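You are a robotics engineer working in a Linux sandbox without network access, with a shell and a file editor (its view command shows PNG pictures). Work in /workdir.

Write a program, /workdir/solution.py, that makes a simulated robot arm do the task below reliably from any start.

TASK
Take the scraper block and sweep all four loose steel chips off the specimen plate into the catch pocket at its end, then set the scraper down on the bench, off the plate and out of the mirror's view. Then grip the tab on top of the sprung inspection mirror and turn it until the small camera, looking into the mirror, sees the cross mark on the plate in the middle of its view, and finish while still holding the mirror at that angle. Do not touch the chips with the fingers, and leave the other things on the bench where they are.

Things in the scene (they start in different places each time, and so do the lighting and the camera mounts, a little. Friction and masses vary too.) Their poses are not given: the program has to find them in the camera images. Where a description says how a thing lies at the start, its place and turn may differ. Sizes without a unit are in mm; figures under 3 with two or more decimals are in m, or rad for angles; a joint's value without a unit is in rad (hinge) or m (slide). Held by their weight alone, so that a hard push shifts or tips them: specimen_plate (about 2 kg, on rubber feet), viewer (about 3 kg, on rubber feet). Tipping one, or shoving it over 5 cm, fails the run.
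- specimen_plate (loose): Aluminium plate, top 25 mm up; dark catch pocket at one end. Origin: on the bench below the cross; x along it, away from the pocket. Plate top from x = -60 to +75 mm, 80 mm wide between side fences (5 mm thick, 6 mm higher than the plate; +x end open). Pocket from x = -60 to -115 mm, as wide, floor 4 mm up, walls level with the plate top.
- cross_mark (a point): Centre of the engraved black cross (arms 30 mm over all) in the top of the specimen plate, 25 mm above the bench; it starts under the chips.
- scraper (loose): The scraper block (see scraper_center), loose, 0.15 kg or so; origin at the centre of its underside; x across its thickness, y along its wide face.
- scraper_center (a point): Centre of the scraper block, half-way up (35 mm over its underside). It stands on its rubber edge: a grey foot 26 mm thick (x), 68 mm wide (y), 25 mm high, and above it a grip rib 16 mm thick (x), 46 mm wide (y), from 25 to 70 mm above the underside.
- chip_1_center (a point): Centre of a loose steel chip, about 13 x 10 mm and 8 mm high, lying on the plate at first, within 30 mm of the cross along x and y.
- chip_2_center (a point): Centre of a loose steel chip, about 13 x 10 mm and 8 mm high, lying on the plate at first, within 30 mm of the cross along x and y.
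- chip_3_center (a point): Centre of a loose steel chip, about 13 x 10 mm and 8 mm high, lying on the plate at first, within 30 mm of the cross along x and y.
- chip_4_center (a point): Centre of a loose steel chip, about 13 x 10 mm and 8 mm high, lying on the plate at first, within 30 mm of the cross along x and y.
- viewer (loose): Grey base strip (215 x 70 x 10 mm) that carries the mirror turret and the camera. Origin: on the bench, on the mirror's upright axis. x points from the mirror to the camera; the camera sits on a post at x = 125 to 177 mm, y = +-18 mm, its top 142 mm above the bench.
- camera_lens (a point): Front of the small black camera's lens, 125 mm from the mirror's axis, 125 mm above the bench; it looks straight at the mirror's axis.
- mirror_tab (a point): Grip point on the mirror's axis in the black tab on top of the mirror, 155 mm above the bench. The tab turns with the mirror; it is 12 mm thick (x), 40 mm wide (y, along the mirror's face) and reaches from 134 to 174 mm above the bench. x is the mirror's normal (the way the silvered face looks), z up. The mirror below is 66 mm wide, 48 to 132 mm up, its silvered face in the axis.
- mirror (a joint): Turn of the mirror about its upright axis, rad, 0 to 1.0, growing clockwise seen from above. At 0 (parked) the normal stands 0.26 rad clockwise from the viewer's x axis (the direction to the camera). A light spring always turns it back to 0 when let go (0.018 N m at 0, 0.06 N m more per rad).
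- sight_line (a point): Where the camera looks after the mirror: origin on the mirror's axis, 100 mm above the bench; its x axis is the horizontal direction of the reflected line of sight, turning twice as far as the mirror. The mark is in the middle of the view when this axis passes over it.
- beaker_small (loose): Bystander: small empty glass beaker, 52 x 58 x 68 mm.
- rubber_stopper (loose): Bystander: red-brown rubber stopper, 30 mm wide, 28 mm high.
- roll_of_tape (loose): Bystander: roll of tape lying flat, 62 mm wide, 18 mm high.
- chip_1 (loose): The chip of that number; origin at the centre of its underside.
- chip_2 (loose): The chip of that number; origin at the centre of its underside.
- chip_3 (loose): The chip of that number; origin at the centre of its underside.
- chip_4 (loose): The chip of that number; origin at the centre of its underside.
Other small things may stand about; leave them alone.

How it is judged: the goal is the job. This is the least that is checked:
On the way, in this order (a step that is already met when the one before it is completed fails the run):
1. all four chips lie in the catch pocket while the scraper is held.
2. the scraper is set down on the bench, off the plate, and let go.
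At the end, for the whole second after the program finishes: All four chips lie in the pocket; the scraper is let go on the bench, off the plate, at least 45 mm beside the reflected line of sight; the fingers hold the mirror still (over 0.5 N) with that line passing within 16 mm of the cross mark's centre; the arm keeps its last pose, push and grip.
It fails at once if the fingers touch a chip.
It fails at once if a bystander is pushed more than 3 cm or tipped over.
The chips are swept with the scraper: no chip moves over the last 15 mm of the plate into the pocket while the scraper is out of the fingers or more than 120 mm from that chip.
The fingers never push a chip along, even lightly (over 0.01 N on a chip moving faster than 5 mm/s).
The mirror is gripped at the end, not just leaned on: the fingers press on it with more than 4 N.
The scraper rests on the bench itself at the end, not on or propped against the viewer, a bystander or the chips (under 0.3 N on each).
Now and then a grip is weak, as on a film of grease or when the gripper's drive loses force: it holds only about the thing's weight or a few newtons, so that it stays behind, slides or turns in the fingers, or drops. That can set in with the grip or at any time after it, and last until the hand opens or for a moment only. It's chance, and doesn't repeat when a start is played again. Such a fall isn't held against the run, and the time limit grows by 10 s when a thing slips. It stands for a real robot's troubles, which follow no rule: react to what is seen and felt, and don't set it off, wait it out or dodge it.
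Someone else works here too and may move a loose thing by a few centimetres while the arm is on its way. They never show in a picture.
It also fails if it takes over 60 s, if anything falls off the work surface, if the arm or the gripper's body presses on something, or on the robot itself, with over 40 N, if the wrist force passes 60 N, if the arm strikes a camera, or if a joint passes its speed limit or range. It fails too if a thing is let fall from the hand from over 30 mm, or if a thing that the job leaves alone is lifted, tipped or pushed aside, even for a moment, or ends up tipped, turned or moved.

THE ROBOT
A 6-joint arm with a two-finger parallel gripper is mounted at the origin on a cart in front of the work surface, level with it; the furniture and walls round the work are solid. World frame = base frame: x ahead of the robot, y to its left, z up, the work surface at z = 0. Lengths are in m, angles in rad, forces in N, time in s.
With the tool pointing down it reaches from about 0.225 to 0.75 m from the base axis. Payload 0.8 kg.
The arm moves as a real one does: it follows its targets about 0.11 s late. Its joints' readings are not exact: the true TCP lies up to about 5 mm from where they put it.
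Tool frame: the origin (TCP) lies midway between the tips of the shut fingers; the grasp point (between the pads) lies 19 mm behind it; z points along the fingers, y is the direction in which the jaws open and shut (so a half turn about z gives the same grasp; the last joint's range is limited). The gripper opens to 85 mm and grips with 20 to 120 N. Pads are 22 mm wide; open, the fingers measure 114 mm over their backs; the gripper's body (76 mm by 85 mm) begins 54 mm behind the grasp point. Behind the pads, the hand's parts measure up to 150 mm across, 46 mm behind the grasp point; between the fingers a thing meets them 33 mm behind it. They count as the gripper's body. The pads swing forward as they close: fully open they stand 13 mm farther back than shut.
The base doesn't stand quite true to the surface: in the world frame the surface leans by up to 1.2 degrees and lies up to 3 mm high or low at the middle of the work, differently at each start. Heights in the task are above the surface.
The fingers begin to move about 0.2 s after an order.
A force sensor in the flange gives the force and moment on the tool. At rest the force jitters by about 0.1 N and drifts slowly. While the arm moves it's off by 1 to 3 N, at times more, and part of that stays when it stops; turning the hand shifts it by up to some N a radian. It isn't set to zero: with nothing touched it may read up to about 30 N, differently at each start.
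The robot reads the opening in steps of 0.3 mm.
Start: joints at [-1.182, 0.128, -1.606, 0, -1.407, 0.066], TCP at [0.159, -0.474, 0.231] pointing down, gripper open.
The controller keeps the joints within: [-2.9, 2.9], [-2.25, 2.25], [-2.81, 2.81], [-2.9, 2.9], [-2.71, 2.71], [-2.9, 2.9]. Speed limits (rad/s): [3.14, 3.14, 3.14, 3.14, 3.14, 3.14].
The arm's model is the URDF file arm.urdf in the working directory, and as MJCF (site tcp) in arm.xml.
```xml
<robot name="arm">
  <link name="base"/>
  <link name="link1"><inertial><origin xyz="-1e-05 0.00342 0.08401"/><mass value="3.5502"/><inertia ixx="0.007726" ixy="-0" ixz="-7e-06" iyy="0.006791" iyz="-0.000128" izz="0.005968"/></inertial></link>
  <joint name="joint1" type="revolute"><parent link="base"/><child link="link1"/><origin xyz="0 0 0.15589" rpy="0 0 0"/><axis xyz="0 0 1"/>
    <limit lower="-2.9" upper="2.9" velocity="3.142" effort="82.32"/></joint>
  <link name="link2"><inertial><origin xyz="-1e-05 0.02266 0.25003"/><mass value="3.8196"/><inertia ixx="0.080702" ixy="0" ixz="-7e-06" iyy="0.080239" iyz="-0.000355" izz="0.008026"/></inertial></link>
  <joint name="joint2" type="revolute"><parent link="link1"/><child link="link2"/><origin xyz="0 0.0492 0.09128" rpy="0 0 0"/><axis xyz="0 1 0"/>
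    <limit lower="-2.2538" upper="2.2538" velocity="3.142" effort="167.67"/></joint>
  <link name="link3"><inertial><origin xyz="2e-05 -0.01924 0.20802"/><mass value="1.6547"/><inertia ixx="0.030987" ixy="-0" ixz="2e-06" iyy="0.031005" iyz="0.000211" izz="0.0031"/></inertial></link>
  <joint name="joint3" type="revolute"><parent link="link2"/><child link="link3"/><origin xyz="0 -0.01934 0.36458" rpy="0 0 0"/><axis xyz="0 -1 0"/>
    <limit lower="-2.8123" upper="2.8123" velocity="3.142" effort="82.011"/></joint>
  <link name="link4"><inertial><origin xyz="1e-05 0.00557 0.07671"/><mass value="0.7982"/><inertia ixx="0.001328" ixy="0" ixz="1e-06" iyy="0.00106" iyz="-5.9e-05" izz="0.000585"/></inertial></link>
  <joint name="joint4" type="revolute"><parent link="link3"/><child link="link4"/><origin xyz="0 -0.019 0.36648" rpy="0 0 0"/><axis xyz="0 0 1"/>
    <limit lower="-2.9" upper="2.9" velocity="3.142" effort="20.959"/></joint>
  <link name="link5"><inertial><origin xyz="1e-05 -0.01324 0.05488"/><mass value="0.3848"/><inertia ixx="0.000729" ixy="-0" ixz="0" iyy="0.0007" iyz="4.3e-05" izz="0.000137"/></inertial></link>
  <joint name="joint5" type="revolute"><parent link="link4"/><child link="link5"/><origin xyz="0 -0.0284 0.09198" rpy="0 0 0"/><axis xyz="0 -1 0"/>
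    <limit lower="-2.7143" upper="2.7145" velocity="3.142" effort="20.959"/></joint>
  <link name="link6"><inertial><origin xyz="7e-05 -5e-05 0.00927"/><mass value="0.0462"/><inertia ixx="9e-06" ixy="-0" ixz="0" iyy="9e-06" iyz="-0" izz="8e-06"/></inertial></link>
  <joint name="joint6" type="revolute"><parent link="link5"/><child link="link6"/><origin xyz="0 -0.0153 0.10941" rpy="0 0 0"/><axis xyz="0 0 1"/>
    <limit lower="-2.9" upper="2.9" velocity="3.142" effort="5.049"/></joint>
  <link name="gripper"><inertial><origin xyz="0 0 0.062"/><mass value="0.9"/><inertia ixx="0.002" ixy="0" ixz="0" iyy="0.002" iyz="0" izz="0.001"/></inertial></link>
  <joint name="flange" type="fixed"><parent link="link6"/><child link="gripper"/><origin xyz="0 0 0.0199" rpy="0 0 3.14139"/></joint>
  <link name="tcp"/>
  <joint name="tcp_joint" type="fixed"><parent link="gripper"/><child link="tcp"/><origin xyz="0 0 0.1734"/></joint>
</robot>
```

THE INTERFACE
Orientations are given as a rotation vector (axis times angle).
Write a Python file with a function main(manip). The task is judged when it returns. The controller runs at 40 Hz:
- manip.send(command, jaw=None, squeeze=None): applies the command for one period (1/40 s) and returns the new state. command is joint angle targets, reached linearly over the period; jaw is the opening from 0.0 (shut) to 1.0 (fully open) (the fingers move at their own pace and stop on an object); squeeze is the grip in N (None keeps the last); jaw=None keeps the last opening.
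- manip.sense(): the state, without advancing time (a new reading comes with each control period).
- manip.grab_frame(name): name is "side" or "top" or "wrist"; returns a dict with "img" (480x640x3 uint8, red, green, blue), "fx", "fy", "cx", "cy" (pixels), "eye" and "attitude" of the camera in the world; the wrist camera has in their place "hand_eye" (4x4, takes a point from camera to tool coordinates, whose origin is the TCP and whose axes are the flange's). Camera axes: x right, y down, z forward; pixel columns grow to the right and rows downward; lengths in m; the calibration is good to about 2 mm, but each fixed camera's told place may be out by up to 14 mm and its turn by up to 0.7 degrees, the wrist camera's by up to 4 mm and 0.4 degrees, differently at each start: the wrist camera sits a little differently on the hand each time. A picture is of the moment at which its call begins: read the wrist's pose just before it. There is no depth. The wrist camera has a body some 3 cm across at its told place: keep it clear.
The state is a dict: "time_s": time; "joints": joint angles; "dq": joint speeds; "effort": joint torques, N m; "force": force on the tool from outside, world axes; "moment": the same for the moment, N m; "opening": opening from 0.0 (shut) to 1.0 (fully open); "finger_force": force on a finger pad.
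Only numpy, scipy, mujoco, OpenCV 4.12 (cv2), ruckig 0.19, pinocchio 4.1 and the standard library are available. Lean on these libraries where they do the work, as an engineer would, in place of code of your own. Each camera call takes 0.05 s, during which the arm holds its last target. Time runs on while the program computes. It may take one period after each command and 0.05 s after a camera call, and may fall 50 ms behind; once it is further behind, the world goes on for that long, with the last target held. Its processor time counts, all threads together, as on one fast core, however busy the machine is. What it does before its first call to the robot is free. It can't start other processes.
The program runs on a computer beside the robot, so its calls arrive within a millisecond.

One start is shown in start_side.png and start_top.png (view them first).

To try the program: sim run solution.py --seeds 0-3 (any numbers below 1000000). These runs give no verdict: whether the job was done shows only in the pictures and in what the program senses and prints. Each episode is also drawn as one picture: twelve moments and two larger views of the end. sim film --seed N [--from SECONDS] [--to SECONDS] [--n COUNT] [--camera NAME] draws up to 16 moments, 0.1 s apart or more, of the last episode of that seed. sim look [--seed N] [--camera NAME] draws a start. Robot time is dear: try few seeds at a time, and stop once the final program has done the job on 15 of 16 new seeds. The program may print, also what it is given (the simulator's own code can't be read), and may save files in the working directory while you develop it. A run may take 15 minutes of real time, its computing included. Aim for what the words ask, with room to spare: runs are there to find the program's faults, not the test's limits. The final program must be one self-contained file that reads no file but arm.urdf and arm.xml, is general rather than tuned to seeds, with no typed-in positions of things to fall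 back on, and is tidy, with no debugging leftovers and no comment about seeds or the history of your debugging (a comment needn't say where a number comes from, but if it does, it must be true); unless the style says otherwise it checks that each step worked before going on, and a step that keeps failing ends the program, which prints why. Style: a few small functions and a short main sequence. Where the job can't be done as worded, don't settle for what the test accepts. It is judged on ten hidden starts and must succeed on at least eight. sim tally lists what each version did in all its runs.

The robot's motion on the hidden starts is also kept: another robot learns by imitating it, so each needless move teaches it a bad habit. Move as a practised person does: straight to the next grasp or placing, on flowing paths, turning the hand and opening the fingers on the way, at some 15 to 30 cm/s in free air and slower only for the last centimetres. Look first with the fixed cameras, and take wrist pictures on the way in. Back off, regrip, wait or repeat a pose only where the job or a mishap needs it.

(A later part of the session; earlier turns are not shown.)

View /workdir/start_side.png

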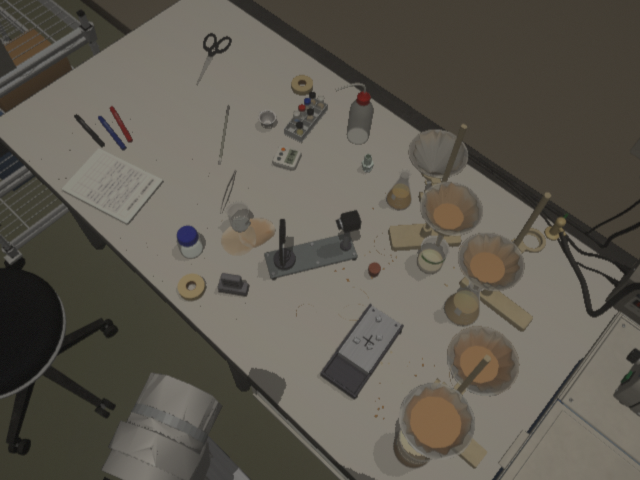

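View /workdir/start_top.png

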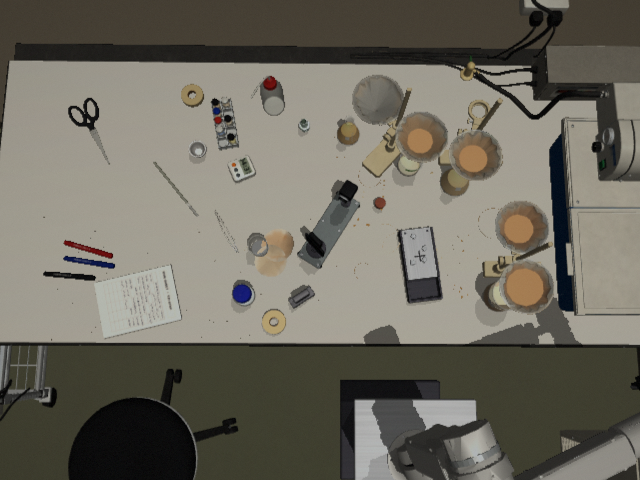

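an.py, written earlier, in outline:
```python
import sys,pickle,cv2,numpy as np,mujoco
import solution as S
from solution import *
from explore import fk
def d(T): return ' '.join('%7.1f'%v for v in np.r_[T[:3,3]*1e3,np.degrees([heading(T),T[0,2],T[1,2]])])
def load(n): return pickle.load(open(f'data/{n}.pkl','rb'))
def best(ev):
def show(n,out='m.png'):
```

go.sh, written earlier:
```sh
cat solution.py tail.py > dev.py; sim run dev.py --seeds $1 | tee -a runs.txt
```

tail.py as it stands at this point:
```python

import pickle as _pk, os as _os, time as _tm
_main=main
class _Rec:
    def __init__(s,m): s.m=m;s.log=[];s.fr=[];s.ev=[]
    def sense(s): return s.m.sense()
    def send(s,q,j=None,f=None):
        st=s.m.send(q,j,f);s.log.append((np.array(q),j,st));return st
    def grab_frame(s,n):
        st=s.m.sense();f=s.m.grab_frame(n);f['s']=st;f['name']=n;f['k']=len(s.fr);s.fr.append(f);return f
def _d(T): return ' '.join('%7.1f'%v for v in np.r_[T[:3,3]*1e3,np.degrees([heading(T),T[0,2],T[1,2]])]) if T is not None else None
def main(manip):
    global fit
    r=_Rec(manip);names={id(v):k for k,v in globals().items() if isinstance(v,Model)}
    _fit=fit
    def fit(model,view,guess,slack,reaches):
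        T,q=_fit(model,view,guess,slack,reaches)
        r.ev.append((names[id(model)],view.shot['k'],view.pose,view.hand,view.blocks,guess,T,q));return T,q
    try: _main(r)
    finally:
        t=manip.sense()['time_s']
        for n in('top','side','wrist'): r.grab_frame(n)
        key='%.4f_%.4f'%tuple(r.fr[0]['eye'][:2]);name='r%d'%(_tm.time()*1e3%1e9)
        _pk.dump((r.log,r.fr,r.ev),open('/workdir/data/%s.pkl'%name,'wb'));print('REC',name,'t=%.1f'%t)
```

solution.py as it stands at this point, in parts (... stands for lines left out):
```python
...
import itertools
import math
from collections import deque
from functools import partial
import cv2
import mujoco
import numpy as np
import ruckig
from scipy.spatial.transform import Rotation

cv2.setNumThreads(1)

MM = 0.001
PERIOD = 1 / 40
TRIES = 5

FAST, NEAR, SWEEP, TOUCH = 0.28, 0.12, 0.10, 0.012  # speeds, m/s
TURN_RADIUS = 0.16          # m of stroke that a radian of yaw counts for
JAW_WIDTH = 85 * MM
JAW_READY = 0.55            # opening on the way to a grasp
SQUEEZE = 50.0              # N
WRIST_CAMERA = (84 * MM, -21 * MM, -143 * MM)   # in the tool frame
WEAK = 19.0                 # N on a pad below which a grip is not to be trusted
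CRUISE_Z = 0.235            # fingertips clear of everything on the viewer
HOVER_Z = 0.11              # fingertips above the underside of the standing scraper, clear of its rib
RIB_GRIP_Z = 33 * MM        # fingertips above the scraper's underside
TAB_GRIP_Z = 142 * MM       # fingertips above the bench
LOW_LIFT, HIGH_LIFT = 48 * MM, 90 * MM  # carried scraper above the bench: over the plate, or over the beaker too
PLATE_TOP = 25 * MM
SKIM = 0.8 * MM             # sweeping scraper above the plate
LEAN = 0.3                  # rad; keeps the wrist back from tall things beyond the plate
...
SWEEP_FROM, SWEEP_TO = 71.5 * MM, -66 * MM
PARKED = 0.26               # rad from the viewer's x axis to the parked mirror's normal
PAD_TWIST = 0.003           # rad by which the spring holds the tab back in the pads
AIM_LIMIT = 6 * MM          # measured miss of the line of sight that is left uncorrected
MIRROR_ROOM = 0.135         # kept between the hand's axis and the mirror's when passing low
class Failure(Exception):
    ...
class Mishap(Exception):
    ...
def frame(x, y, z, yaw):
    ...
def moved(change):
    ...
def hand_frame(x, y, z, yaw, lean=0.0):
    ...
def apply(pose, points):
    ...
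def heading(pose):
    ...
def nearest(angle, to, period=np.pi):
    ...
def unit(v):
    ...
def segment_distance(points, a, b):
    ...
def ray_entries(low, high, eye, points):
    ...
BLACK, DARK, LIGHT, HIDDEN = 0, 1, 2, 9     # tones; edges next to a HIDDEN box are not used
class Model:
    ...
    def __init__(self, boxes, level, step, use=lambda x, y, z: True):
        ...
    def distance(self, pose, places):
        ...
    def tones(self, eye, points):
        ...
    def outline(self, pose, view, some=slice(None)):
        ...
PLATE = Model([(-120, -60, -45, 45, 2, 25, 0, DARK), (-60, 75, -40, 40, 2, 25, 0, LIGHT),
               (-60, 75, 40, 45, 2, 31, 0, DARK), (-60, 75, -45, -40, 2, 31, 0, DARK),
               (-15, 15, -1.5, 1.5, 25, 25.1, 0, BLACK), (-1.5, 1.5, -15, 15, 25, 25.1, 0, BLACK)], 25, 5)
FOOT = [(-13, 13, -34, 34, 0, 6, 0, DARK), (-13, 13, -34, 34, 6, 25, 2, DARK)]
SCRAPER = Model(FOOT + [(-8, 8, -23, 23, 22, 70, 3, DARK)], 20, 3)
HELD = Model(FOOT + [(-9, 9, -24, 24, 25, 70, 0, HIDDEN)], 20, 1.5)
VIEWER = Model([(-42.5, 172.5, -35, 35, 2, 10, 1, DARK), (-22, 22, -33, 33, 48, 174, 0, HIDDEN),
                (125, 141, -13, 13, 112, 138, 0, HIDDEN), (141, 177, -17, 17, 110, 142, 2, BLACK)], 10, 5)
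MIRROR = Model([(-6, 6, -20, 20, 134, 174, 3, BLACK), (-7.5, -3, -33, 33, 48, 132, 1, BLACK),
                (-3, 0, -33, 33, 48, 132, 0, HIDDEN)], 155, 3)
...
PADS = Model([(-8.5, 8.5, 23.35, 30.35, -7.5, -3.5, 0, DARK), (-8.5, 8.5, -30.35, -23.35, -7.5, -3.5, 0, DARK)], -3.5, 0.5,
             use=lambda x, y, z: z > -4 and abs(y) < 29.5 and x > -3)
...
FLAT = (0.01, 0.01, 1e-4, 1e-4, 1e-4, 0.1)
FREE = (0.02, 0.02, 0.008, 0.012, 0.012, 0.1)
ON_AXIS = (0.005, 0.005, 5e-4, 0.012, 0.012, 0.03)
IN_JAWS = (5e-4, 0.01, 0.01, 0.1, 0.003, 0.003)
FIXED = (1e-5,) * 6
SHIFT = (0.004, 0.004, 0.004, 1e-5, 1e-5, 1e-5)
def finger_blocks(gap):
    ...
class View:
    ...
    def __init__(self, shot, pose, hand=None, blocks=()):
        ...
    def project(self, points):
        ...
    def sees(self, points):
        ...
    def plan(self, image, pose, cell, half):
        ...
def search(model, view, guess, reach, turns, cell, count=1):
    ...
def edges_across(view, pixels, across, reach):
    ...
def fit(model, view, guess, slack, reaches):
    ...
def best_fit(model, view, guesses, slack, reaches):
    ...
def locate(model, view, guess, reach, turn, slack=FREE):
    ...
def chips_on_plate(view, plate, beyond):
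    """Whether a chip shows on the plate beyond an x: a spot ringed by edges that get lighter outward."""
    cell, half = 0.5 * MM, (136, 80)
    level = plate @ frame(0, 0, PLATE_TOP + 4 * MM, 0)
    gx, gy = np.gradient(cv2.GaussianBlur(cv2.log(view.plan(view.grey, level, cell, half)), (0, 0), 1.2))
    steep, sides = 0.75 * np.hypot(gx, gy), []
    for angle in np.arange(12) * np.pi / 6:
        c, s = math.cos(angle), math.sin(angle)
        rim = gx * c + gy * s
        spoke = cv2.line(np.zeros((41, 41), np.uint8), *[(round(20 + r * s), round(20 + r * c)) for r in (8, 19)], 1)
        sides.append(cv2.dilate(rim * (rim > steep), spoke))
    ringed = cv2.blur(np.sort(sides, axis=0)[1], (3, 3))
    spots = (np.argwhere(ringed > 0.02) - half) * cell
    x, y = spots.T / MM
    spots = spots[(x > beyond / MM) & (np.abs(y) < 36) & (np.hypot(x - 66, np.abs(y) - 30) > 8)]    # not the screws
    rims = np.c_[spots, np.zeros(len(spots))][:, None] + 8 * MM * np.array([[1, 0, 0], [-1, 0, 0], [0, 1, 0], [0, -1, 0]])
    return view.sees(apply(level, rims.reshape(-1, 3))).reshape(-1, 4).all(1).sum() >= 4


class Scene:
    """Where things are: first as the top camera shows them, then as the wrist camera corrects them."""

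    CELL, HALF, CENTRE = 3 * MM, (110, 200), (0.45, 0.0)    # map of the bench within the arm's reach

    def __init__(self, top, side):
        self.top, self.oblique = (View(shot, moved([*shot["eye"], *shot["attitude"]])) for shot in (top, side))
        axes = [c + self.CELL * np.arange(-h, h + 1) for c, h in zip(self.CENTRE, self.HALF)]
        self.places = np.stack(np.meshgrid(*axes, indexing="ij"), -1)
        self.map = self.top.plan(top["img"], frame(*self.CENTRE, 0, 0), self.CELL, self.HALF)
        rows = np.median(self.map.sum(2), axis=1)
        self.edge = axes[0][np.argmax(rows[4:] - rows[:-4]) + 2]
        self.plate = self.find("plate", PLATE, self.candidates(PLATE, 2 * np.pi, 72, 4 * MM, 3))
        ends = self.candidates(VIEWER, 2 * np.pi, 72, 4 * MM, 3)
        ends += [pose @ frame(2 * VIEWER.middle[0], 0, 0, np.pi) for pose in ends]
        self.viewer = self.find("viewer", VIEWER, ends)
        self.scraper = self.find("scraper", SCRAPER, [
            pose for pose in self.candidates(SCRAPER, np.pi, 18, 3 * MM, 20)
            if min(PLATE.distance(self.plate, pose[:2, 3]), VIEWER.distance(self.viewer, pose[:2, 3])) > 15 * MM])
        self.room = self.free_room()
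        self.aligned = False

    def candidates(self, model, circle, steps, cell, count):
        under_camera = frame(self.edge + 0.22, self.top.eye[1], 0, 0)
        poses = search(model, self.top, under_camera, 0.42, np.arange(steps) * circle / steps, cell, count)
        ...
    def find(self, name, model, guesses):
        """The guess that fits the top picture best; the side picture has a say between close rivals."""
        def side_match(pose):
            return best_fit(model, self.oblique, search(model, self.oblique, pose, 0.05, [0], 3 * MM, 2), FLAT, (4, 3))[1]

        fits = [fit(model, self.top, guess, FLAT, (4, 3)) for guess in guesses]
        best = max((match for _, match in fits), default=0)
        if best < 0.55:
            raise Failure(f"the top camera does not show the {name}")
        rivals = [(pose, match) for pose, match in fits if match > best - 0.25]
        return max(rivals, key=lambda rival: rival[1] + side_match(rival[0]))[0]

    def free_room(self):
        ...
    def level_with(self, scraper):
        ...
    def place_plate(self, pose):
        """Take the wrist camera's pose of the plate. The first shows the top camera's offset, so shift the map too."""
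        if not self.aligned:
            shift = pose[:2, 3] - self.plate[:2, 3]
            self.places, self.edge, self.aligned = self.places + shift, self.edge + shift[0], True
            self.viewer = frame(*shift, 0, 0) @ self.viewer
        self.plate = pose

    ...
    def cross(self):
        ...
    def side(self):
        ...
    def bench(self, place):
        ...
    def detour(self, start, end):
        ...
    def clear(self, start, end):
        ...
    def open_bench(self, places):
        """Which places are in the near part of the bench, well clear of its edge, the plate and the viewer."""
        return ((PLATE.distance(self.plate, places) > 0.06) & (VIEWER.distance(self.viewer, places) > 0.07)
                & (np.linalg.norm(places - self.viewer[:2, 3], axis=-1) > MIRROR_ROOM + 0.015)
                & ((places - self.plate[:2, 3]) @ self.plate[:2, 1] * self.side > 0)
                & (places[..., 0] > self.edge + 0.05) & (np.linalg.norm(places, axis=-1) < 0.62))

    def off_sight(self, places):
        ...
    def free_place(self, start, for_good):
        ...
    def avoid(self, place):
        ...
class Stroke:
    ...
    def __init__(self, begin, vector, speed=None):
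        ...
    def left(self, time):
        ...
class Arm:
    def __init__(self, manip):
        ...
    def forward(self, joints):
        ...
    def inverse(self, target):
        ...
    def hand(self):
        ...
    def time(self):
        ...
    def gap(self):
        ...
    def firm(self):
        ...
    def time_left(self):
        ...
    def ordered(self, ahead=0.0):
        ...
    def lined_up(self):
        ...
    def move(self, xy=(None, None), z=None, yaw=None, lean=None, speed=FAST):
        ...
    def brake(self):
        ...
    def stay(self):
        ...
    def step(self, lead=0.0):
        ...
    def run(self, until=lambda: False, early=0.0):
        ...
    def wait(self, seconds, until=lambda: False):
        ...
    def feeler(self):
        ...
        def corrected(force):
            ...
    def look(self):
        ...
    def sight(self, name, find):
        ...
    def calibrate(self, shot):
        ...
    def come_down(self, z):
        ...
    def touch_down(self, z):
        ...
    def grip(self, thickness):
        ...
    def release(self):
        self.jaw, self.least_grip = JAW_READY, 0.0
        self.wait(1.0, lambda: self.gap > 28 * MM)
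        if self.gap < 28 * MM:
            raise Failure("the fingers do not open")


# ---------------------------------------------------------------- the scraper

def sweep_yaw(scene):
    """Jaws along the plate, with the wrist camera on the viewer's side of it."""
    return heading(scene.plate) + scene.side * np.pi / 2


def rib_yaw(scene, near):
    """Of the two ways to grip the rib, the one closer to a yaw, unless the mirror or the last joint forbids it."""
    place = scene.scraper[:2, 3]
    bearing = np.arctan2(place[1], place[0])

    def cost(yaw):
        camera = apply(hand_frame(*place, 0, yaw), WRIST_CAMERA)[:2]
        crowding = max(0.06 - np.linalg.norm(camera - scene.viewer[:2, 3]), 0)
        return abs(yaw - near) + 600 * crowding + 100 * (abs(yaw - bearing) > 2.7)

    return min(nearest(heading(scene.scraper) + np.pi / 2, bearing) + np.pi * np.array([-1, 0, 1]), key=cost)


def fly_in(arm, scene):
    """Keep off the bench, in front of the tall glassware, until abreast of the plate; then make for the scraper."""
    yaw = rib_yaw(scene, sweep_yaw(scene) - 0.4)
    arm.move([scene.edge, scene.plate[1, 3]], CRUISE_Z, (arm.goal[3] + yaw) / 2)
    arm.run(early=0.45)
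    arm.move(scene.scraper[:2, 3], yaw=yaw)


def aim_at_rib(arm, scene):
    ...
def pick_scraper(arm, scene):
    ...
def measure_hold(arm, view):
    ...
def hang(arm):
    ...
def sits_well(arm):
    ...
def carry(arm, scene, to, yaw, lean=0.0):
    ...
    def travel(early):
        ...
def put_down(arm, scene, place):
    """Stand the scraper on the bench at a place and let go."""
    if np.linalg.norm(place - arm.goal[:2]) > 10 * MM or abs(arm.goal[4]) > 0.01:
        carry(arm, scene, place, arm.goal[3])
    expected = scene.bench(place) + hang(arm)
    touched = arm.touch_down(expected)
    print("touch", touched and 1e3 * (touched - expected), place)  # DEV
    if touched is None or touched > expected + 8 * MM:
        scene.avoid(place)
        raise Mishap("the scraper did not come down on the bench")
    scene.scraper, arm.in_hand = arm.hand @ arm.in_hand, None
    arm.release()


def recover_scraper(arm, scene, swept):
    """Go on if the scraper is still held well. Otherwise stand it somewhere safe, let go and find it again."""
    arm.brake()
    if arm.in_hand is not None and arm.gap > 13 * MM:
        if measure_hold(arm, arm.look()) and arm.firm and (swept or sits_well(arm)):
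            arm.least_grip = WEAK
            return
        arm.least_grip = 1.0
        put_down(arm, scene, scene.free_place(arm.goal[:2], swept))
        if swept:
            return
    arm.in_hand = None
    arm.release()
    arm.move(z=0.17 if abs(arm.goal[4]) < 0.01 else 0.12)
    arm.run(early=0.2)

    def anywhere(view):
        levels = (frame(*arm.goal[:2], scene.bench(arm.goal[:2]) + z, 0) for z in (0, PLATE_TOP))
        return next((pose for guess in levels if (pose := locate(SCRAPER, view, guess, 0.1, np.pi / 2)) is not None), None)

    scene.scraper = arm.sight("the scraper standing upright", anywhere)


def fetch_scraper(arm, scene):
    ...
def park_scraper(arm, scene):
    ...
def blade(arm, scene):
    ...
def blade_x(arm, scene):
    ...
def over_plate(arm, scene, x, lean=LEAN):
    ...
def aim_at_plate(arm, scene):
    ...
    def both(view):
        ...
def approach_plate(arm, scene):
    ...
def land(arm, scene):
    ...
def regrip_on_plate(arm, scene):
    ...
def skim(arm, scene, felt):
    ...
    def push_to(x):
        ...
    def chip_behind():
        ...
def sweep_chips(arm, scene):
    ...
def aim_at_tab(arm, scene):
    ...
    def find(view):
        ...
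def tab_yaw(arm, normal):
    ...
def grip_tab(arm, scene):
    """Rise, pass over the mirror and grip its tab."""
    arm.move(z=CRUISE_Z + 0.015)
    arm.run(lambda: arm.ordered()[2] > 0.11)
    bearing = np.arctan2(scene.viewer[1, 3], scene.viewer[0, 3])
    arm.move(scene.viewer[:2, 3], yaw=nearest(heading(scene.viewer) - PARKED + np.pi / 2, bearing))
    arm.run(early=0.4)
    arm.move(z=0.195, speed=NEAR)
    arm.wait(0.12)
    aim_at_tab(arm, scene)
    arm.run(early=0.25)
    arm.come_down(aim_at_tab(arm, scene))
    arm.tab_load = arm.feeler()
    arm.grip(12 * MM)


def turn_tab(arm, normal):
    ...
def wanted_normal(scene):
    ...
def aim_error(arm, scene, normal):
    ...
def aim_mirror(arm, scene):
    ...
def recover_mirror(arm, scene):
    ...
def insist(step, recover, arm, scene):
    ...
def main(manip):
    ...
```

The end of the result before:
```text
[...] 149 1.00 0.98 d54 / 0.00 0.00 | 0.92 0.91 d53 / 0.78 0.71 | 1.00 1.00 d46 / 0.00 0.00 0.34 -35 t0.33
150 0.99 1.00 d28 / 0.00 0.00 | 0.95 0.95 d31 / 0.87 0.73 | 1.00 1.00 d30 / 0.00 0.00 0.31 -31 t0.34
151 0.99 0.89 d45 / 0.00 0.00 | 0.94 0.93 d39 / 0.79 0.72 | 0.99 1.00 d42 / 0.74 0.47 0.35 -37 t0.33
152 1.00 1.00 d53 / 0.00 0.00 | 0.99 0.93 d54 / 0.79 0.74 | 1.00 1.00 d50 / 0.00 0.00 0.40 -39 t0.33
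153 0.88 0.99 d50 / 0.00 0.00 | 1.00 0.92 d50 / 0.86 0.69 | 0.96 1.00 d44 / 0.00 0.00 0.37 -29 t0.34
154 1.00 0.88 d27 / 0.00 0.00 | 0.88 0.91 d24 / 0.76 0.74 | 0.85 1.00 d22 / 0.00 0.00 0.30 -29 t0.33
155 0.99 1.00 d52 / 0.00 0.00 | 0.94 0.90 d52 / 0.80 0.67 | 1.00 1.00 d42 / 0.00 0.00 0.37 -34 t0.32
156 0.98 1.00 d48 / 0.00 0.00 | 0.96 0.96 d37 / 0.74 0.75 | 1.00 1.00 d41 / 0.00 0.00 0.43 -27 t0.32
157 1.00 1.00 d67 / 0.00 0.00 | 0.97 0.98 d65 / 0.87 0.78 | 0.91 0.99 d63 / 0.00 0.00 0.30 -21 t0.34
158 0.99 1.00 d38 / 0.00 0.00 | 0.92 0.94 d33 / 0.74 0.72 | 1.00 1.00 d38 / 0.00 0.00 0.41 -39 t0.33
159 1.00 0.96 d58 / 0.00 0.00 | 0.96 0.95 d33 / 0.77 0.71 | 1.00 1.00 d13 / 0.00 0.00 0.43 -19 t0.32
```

```bash
cd /workdir && python3 - <<'E'
s=open('solution.py').read()
def rep(a,b,n=1):
    global s
    assert s.count(a)==n,(a,s.count(a))
    s=s.replace(a,b)
rep('''        def side_match(pose):
            return best_fit(model, self.oblique, search(model, self.oblique, pose, 0.05, [0], 3 * MM, 2), FLAT, (4, 3))[1]

''','')
rep('''        return max(rivals, key=lambda rival: rival[1] + side_match(rival[0]))[0]
''','''        return max(rivals, key=lambda rival: rival[1] + self.from_side(model, rival[0])[1])[0]

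    def from_side(self, model, pose):
        return best_fit(model, self.oblique, search(model, self.oblique, pose, 0.05, [0], 3 * MM, 2), FLAT, (4, 3))

    def shift(self, offset):
        self.places, self.edge = self.places + offset, self.edge + offset[0]
        self.plate, self.viewer, self.scraper = frame(*offset, 0, 0) @ [self.plate, self.viewer, self.scraper]
''')
rep('''        self.aligned = False
''','''        self.aligned = False
        plate, match = self.from_side(PLATE, self.plate)
        if match > 0.8:
            self.shift((plate - self.plate)[:2, 3] / 2)     # either camera may be out, so split the difference
''')
rep('''        """Take the wrist camera's pose of the plate. The first shows the top camera's offset, so shift the map too."""
        if not self.aligned:
            shift = pose[:2, 3] - self.plate[:2, 3]
            self.places, self.edge, self.aligned = self.places + shift, self.edge + shift[0], True
            self.viewer = frame(*shift, 0, 0) @ self.viewer
        self.plate = pose
''','''        """Take the wrist camera's pose of the plate; the first one also shows how far the map is out."""
        if not self.aligned:
            self.shift((pose - self.plate)[:2, 3])
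        self.plate, self.aligned = pose, True
''')
rep("first as the top camera shows them, then as the wrist camera corrects them","first as the fixed cameras show them, then as the wrist camera corrects them")
rep("def rib_yaw(scene, near):","def rib_yaw(scene, near, camera_room=0.065):")
rep("max(0.06 - np.linalg.norm(camera","max(camera_room - np.linalg.norm(camera")
rep("yaw = rib_yaw(scene, sweep_yaw(scene) - 0.4)","yaw = rib_yaw(scene, sweep_yaw(scene) - 0.4, camera_room=0.085)")
rep("MIRROR_ROOM + 0.015","MIRROR_ROOM + 0.025")
rep("0.28, 0.12, 0.10, 0.012","0.28, 0.16, 0.10, 0.012")
rep("arm.move(z=CRUISE_Z + 0.015)","arm.move(z=CRUISE_Z + 0.015, speed=0.24)")
rep("    arm.move(scene.viewer[:2, 3], yaw=nearest(heading(scene.viewer) - PARKED + np.pi / 2, bearing))","    arm.move(scene.viewer[:2, 3], yaw=nearest(heading(scene.viewer) - PARKED + np.pi / 2, bearing), speed=0.24)")
rep("self.jaw, self.least_grip = JAW_READY, 0.0\n","self.jaw, self.least_grip, self.in_hand = JAW_READY, 0.0, None\n")
rep("    scene.scraper, arm.in_hand = arm.hand @ arm.in_hand, None\n","    scene.scraper = arm.hand @ arm.in_hand\n")
rep("    arm.in_hand = None\n    arm.release()\n","    arm.release()\n")
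rep('''    arm.run()
    arm.release()
    arm.grip(16 * MM)
''','''    arm.run()
    hold = arm.in_hand
    arm.release()
    arm.grip(16 * MM)
    arm.in_hand = hold
''')
open('solution.py','w').write(s)

t=open('tail.py').read()
t=t.replace("    def sense(s): return s.m.sense()\n","""    fault=None;weak=False
    def bad(s,st):
        if s.weak and st['finger_force']>12: st=dict(st,finger_force=12.)
        return st
    def sense(s): return s.bad(s.m.sense())
""").replace("st=s.m.send(q,j,f);s.log","""
        if s.fault is not None and s.log and s.log[-1][2]['time_s']>s.fault: s.weak=True;print('FAKE weak at',s.fault);s.fault=None
        if j: s.weak=False
        st=s.bad(s.m.send(q,j,f));s.log""")
t=t.replace("    try: _main(r)","""    def hook(name,delay):
        f=globals()[name]
        def g(arm,*a,**k):
            globals()[name]=f;r.fault=arm.time+delay;return f(arm,*a,**k)
        g.__name__=name;globals()[name]=g
    for nm,dl in FAULTS: hook(nm,dl)
    try: _main(r)""")
open('tail.py','w').write(t)
open('go.sh','w').write('''(cat solution.py; echo "FAULTS=[$2]"; cat tail.py) > dev.py; sim run dev.py --seeds $1 | tee -a runs.txt\n''')
E
sh go.sh 118,151,115
```

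```text
seed 118: ran (18.82 s, 0.2 s of it while the program computed)
  peaks (forces smoothed over 0.04 s; joint_speed as a share of its limit): {'wrist_N': 10.1, 'joint_speed': 0.51}; upsets: ['scraper was moved 15 mm at 4.1 s']
  printed:
    land -2.839761499551209
    touch -0.5671450335060606 [0.36346315 0.34741166]
    miss 2.8065917736602017 [-74.67059378   0.51530324] [-1.38884207  3.06736786  2.36678138] 0.01134162763466042
    Done: the plate is clear, the scraper is put away and the mirror is held on the cross.
    REC r216973747 t=17.4
seed 151: ran (18.72 s, 0.39 s of it while the program computed)
  peaks (forces smoothed over 0.04 s; joint_speed as a share of its limit): {'wrist_N': 13.0, 'joint_speed': 0.39}
  printed:
    land -2.494055061721956
    touch -2.738875606002906 [0.37686769 0.12231042]
    miss 0.6227745578509357 [-7.11133819e+01 -4.79168125e-02] [-1.01020247  1.0288007   1.64902642] 0.01134162763466042
    Done: the plate is clear, the scraper is put away and the mirror is held on the cross.
    REC r216972305 t=17.3
seed 115: ran (19.3 s, 0.23 s of it while the program computed)
  peaks (forces smoothed over 0.04 s; joint_speed as a share of its limit): {'wrist_N': 9.85, 'joint_speed': 0.5}
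  printed:
    land -3.177980515800802
    touch -2.7749261852638916 [0.39619858 0.07299871]
    miss 0.9633821200859308 [-61.37264689   0.12918432] [-1.25228504  1.29408174  4.33618127] 0.01134162763466042
    Done: the plate is clear, the scraper is put away and the mirror is held on the cross.
    REC r216974444 t=17.9
seed 115 drawn, picture: /workdir/pics/film_39_115.png
seed 118 drawn, picture: /workdir/pics/film_39_118.png
seed 151 drawn, picture: /workdir/pics/film_39_151.png
3 run
```

```bash
cd /workdir && cat > sheet.py <<'E'
from an import *
import re
def runs():
    out=[];seed=None
    for l in open('runs.txt'):
        m=re.match(r'seed (\d+): ',l)
        if m: seed=m[1]
        if 'REC' in l: out.append((seed,l.split()[1]))
    return out
rows=[]
for seed,n in runs()[-int(sys.argv[1]):]:
    log,fr,ev=load(n)
    V=lambda f:View(f,moved([*f['eye'],*f['attitude']]))
    top,side=V(fr[-3]),V(fr[-2]);g=lambda im:(255*(im/220.).clip(0,1)**.7).astype(np.uint8)
    pl=[e[6] for e in best(ev) if e[0]=='PLATE' and e[3] is not None][-1]
    t=np.array([s['time_s'] for _,_,s in log]);P=np.array([fk(s['joints'])[0] for _,_,s in log]);F=np.array([s['force'] for _,_,s in log])
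    a=g(top.plan(top.shot['img'],frame(.5,.22,0,0),.002,(130,160))).copy()
    cv2.polylines(a,[np.rint((P[:,1::-1]-[.22,.5])/.002+[160,130]).astype(np.int32)],False,(255,0,0))
    a=np.ascontiguousarray(a[::-1,::-1]);cv2.putText(a,seed,(3,20),0,.7,(0,0,255),2)
    b=g(side.plan(side.shot['img'],frame(.5,.22,0,0),.002,(130,160)))[::-1,::-1]
    c=[g(v.plan(v.shot['img'],pl@frame(-.02,0,.02,0),.001,(130,80)))[::-1,::-1] for v in (top,side)]
    p=np.full((261,800,3),255,np.uint8);k=790/t[-1];v=np.r_[0,np.linalg.norm(np.diff(P,axis=0),axis=1)/np.diff(t)]
    for x in range(int(t[-1])+1): cv2.line(p,(int(x*k),0),(int(x*k),260),(225,)*3)
    for y in(.1,.2,.3): cv2.line(p,(0,int(255-y*600)),(800,int(255-y*600)),(225,)*3)
    for y,col in((v,(255,0,0)),(P[:,2],(0,150,0)),(np.linalg.norm(F-np.median(F,0),axis=1)/100,(0,0,255)),(np.array([s['finger_force'] for _,_,s in log])/150,(150,150,150))):
        cv2.polylines(p,[np.c_[t*k,255-y*600].astype(np.int32)],False,col)
    rows.append(np.hstack([a,b,*c,p]))
cv2.imwrite('m.png',np.vstack(rows)[...,::-1])
E
python3 sheet.py 3
```

View /workdir/m.png

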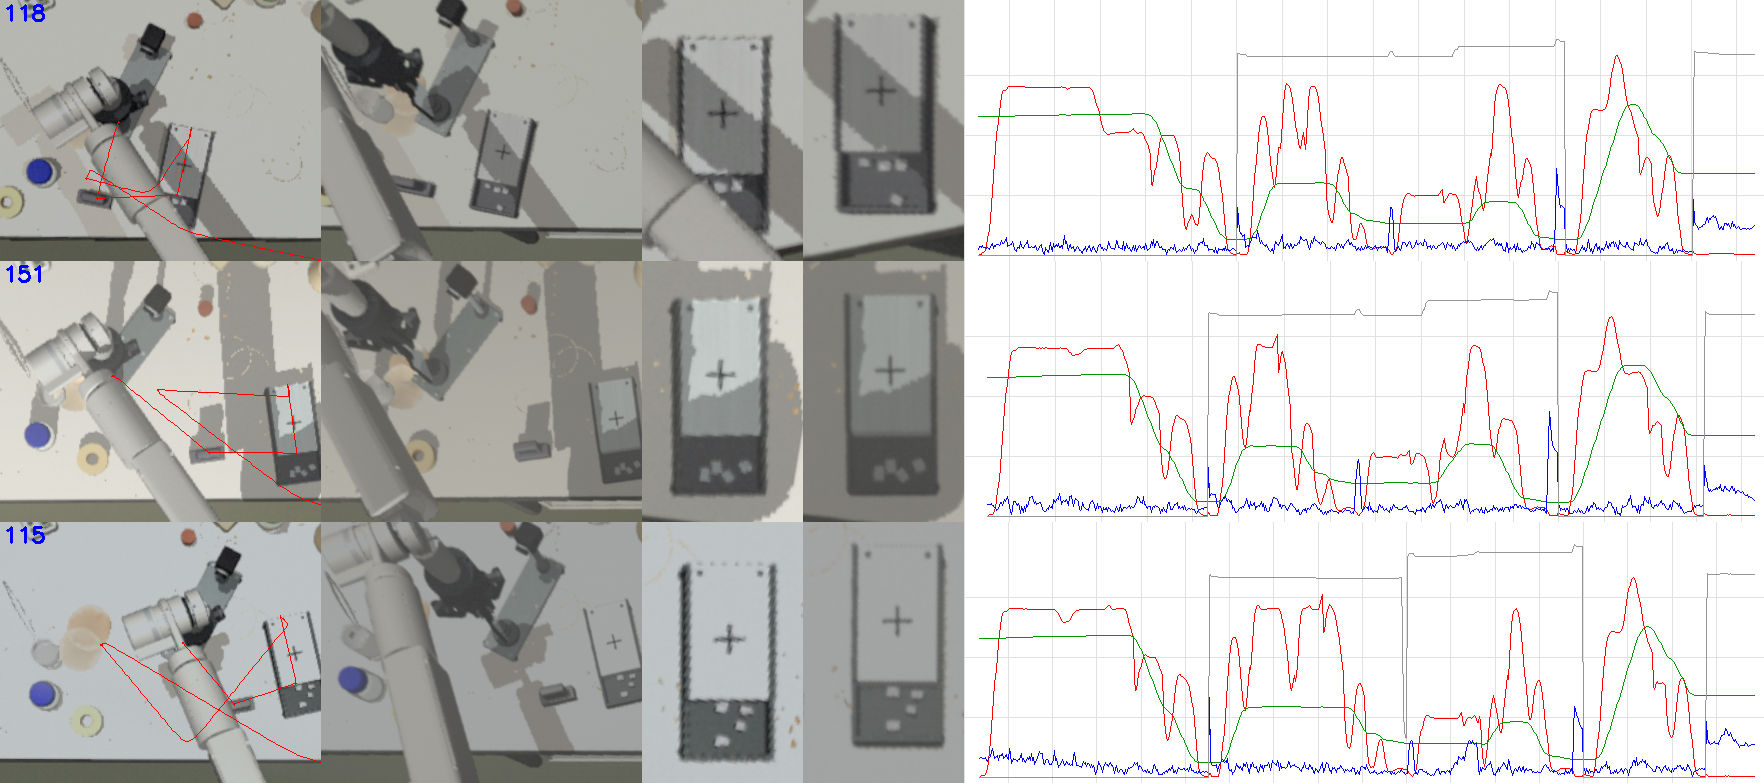

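```bash
cd /workdir && cat > ups.py <<'E'
from an import *
import re,os
txt=open('runs.txt').read()
for blk in re.split(r'\n(?=seed \d+: )',txt):
    m=re.search(r"upsets: (.*)",blk);r=re.search(r'REC (\w+)',blk)
    if not(m and r): continue
    log,fr,ev=load(r[1]);t=np.array([s['time_s'] for _,_,s in log])
    o=''
    for mm in re.finditer(r'moved (\d+) mm at ([\d.]+)',m[1]):
        T=float(mm[2]);sc=[e for e in best(ev) if e[0]=='SCRAPER' and e[3] is not None]
        p=fk(log[np.abs(t-T).argmin()][2]['joints'])[0]
        o+=' dist %.0f z %.0f looks %s'%(1e3*np.linalg.norm(p-sc[-1][6][:3,3]),p[2]*1e3,[round(fr[e[1]]['s']['time_s'],2) for e in sc])
    print(blk[:9],m[1],o)
log,fr,ev=load('r216974444')
for q,j,s in log:
    if 9.6<s['time_s']<11.9: print('%.2f'%s['time_s'],fk(s['joints'])[0]*1e3,np.array(s['force']),'%.1f %.1f'%(s['finger_force'],s['opening']*85))
E
python3 ups.py
```

```text
seed 2: r ['scraper was moved 19 mm at 4.0 s']  dist 205 z 194 looks [3.49, 4.19]
seed 3: r ['scraper was moved 25 mm at 2.7 s']  dist 301 z 230 looks [3.17, 3.87]
seed 48:  ['scraper was moved 16 mm at 3.4 s']  dist 276 z 235 looks [3.95, 4.58]
seed 35:  ['scraper was moved 22 mm at 2.6 s']  dist 295 z 235 looks [3.1, 3.73]
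seed 8: r ['scraper was moved 16 mm at 3.8 s']  dist 186 z 178 looks [3.38, 4.03]
seed 9: r ['scraper was moved 22 mm at 3.6 s']  dist 186 z 182 looks [3.2, 3.85]
seed 20:  ['scraper was moved 26 mm at 2.9 s']  dist 268 z 236 looks [3.16, 3.81]
seed 27:  ['scraper was moved 32 mm at 3.3 s']  dist 288 z 236 looks [3.69, 4.34]
seed 118: ['scraper was moved 15 mm at 4.1 s']  dist 240 z 232 looks [4.03, 4.67]
9.62 [573.44 -19.9   60.58] [ 1.96  6.68 -0.82] 49.7 15.3
9.65 [573.51 -19.9   60.37] [ 1.64  6.5  -0.34] 49.7 15.3
9.68 [573.56 -19.9   60.14] [ 1.21  6.58 -0.35] 49.7 15.3
9.70 [573.57 -19.9   59.87] [ 1.49  6.3  -0.62] 49.7 15.3
9.72 [573.57 -19.9   59.58] [ 1.51  6.45 -0.75] 49.7 15.3
9.75 [573.55 -19.89  59.27] [ 1.73  6.37 -0.48] 49.7 15.3
9.78 [573.52 -19.89  58.94] [ 1.42  6.24 -0.55] 49.7 15.3
9.80 [573.49 -19.89  58.61] [ 1.37  6.15 -0.61] 49.7 15.3
9.82 [573.46 -19.89  58.27] [ 1.18  6.18 -0.71] 49.7 15.3
9.85 [573.43 -19.89  57.93] [ 1.34  5.7  -0.5 ] 49.8 15.3
9.88 [573.4  -19.89  57.6 ] [ 1.43  5.3  -0.89] 49.8 15.3
9.90 [573.38 -19.89  57.26] [ 1.26  5.88 -0.78] 35.5 15.6
9.93 [573.37 -19.89  56.94] [ 1.3   5.77 -0.54] 15.9 15.8
9.95 [573.35 -19.88  56.62] [ 1.17  6.04 -0.5 ] 11.7 15.8
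9.97 [573.34 -19.88  56.31] [ 1.43  6.25 -0.2 ] 10.1 15.8
10.00 [573.34 -19.88  56.  ] [ 1.34  6.23 -0.18] 9.5 15.8
10.03 [573.34 -19.89  55.69] [1.54 6.09 0.31] 54.9 15.3
10.05 [573.42 -19.91  55.49] [0.69 5.91 2.84] 55.5 15.3
10.07 [573.5  -19.93  55.37] [-0.62  5.59  4.85] 55.8 15.3
10.10 [573.5  -19.93  55.32] [-0.71  5.72  5.46] 55.9 15.3
10.12 [573.5  -19.93  55.33] [-0.83  5.47  5.08] 55.9 15.3
10.15 [573.48 -19.92  55.39] [-0.18  5.64  3.6 ] 55.8 15.3
10.18 [573.42 -19.9   55.52] [0.95 6.23 0.97] 55.3 15.3
10.20 [573.32 -19.9   55.69] [1.81 6.63 0.01] 55.0 15.3
10.22 [572.99 -19.96  55.82] [ 2.05  6.89 -0.2 ] 55.0 15.3
10.25 [572.3  -20.07  55.86] [ 2.13  6.37 -0.05] 55.0 15.3
10.28 [571.16 -20.26  55.83] [ 2.2   6.23 -0.96] 55.0 15.3
10.30 [569.62 -20.54  55.78] [ 2.55  6.75 -1.02] 55.0 15.3
10.32 [567.79 -20.91  55.75] [ 2.74  6.69 -0.75] 55.0 15.3
10.35 [565.8  -21.35  55.77] [ 2.49  7.01 -0.6 ] 55.0 15.3
10.38 [563.64 -21.87  55.81] [ 2.44  6.53 -0.66] 55.0 15.3
10.40 [561.31 -22.43  55.86] [1.98 6.72 0.58] 55.0 15.3
10.43 [558.86 -23.01  55.89] [ 1.76  6.8  -0.07] 55.0 15.3
10.45 [556.36 -23.6   55.92] [ 1.38  6.57 -0.66] 55.0 15.3
10.47 [553.85 -24.21  55.96] [ 2.25  6.14 -0.15] 55.0 15.3
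10.50 [551.37 -24.81  56.  ] [2.15 6.59 0.04] 55.0 15.3
10.53 [548.91 -25.41  56.04] [1.74 6.3  0.34] 55.0 15.3
10.55 [546.49 -26.02  56.08] [1.87 5.96 0.12] 55.0 15.3
10.57 [544.08 -26.61  56.11] [2.15 6.   0.13] 55.0 15.3
10.60 [541.68 -27.21  56.14] [1.79 6.06 0.07] 55.0 15.3
10.62 [539.3  -27.8   56.16] [ 2.1   6.39 -0.2 ] 55.0 15.3
10.65 [536.92 -28.38  56.18] [ 2.36  6.3  -0.7 ] 55.0 15.3
10.68 [534.54 -28.96  56.2 ] [ 2.74  6.11 -0.9 ] 55.0 15.3
10.70 [532.17 -29.53  56.22] [ 1.8   7.05 -0.98] 55.0 15.3
10.72 [529.79 -30.11  56.23] [ 2.42  6.4  -1.34] 55.0 15.3
10.75 [527.42 -30.68  56.24] [ 2.39  6.14 -0.46] 55.0 15.3
10.78 [525.05 -31.25  56.25] [ 2.02  5.85 -0.44] 55.0 15.3
10.80 [522.68 -31.82  56.27] [ 2.6   6.55 -0.21] 55.0 15.3
10.82 [520.3  -32.38  56.28] [ 2.56  6.09 -0.68] 55.1 15.3
10.85 [517.92 -32.95  56.3 ] [2.72 5.95 0.  ] 55.1 15.3
10.88 [515.55 -33.52  56.31] [ 2.19  5.92 -0.55] 55.1 15.3
10.90 [513.16 -34.08  56.32] [ 2.56  6.39 -0.52] 55.1 15.3
10.93 [510.78 -34.65  56.33] [ 2.68  6.74 -0.13] 55.1 15.3
10.95 [508.39 -35.22  56.35] [2.47 5.41 0.04] 55.1 15.3
10.97 [506.02 -35.78  56.36] [2.6  5.78 0.51] 55.1 15.3
11.00 [503.64 -36.35  56.38] [2.18 6.22 0.17] 55.1 15.3
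11.03 [501.25 -36.92  56.39] [2.71 6.8  0.71] 55.2 15.3
11.05 [498.86 -37.49  56.4 ] [3.1  6.61 0.79] 55.2 15.3
11.07 [496.48 -38.06  56.41] [3.1  6.97 1.57] 55.2 15.3
11.10 [494.09 -38.62  56.43] [2.86 6.61 2.11] 55.2 15.3
11.12 [491.71 -39.19  56.44] [3.23 6.59 1.73] 55.2 15.3
11.15 [489.32 -39.76  56.45] [3.42 6.61 1.29] 55.3 15.3
11.18 [486.89 -40.35  56.47] [4.58 6.72 1.88] 55.3 15.3
11.25 [479.09 -42.18  56.49] [2.76 5.57 2.61] 55.4 15.3
11.28 [477.02 -42.65  56.52] [3.7  5.82 2.82] 55.4 15.3
11.30 [474.94 -43.17  56.55] [3.33 6.34 2.24] 55.4 15.3
11.32 [472.73 -43.73  56.56] [4.16 6.2  2.94] 55.4 15.3
11.35 [470.41 -44.3   56.56] [4.97 6.18 3.5 ] 55.4 15.3
11.38 [468.03 -44.88  56.57] [4.14 7.24 4.23] 55.5 15.3
11.40 [465.62 -45.46  56.58] [4.76 6.76 4.92] 55.5 15.3
11.43 [463.22 -46.04  56.6 ] [4.71 6.58 5.25] 55.5 15.3
11.45 [460.82 -46.63  56.62] [4.1  6.73 5.26] 55.5 15.3
11.47 [458.44 -47.23  56.65] [4.48 7.03 4.65] 55.5 15.3
11.50 [456.04 -47.82  56.67] [5.33 6.93 4.84] 55.6 15.3
11.53 [453.55 -48.4   56.67] [4.84 6.43 4.37] 56.0 15.3
11.55 [451.07 -48.95  56.65] [4.74 6.06 4.74] 56.0 15.3
11.57 [448.72 -49.45  56.67] [4.57 5.66 4.74] 56.0 15.3
11.60 [446.49 -49.91  56.65] [4.58 6.19 3.57] 56.3 15.3
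11.62 [444.28 -50.29  56.46] [2.95 6.3  0.46] 56.3 15.3
11.65 [441.82 -50.54  55.92] [ 1.81  6.09 -0.53] 56.2 15.3
11.68 [439.56 -50.68  55.23] [ 0.63  6.42 -1.16] 56.2 15.3
11.70 [438.03 -50.79  54.79] [ 1.19  6.2  -0.7 ] 56.2 15.3
11.72 [437.18 -50.87  54.67] [ 1.09  6.1  -1.41] 56.2 15.3
11.75 [436.88 -50.96  54.95] [ 1.27  6.2  -1.22] 56.2 15.3
11.78 [436.86 -50.98  55.62] [ 1.68  5.95 -1.41] 56.2 15.3
11.80 [436.74 -50.91  56.51] [ 1.76  6.52 -1.74] 56.2 15.3
11.82 [436.63 -50.8   57.82] [ 1.83  6.03 -2.09] 56.2 15.3
11.85 [436.58 -50.75  59.61] [ 1.29  6.08 -2.11] 56.2 15.3
11.88 [436.63 -50.77  61.87] [ 2.19  6.26 -2.21] 56.2 15.3
```

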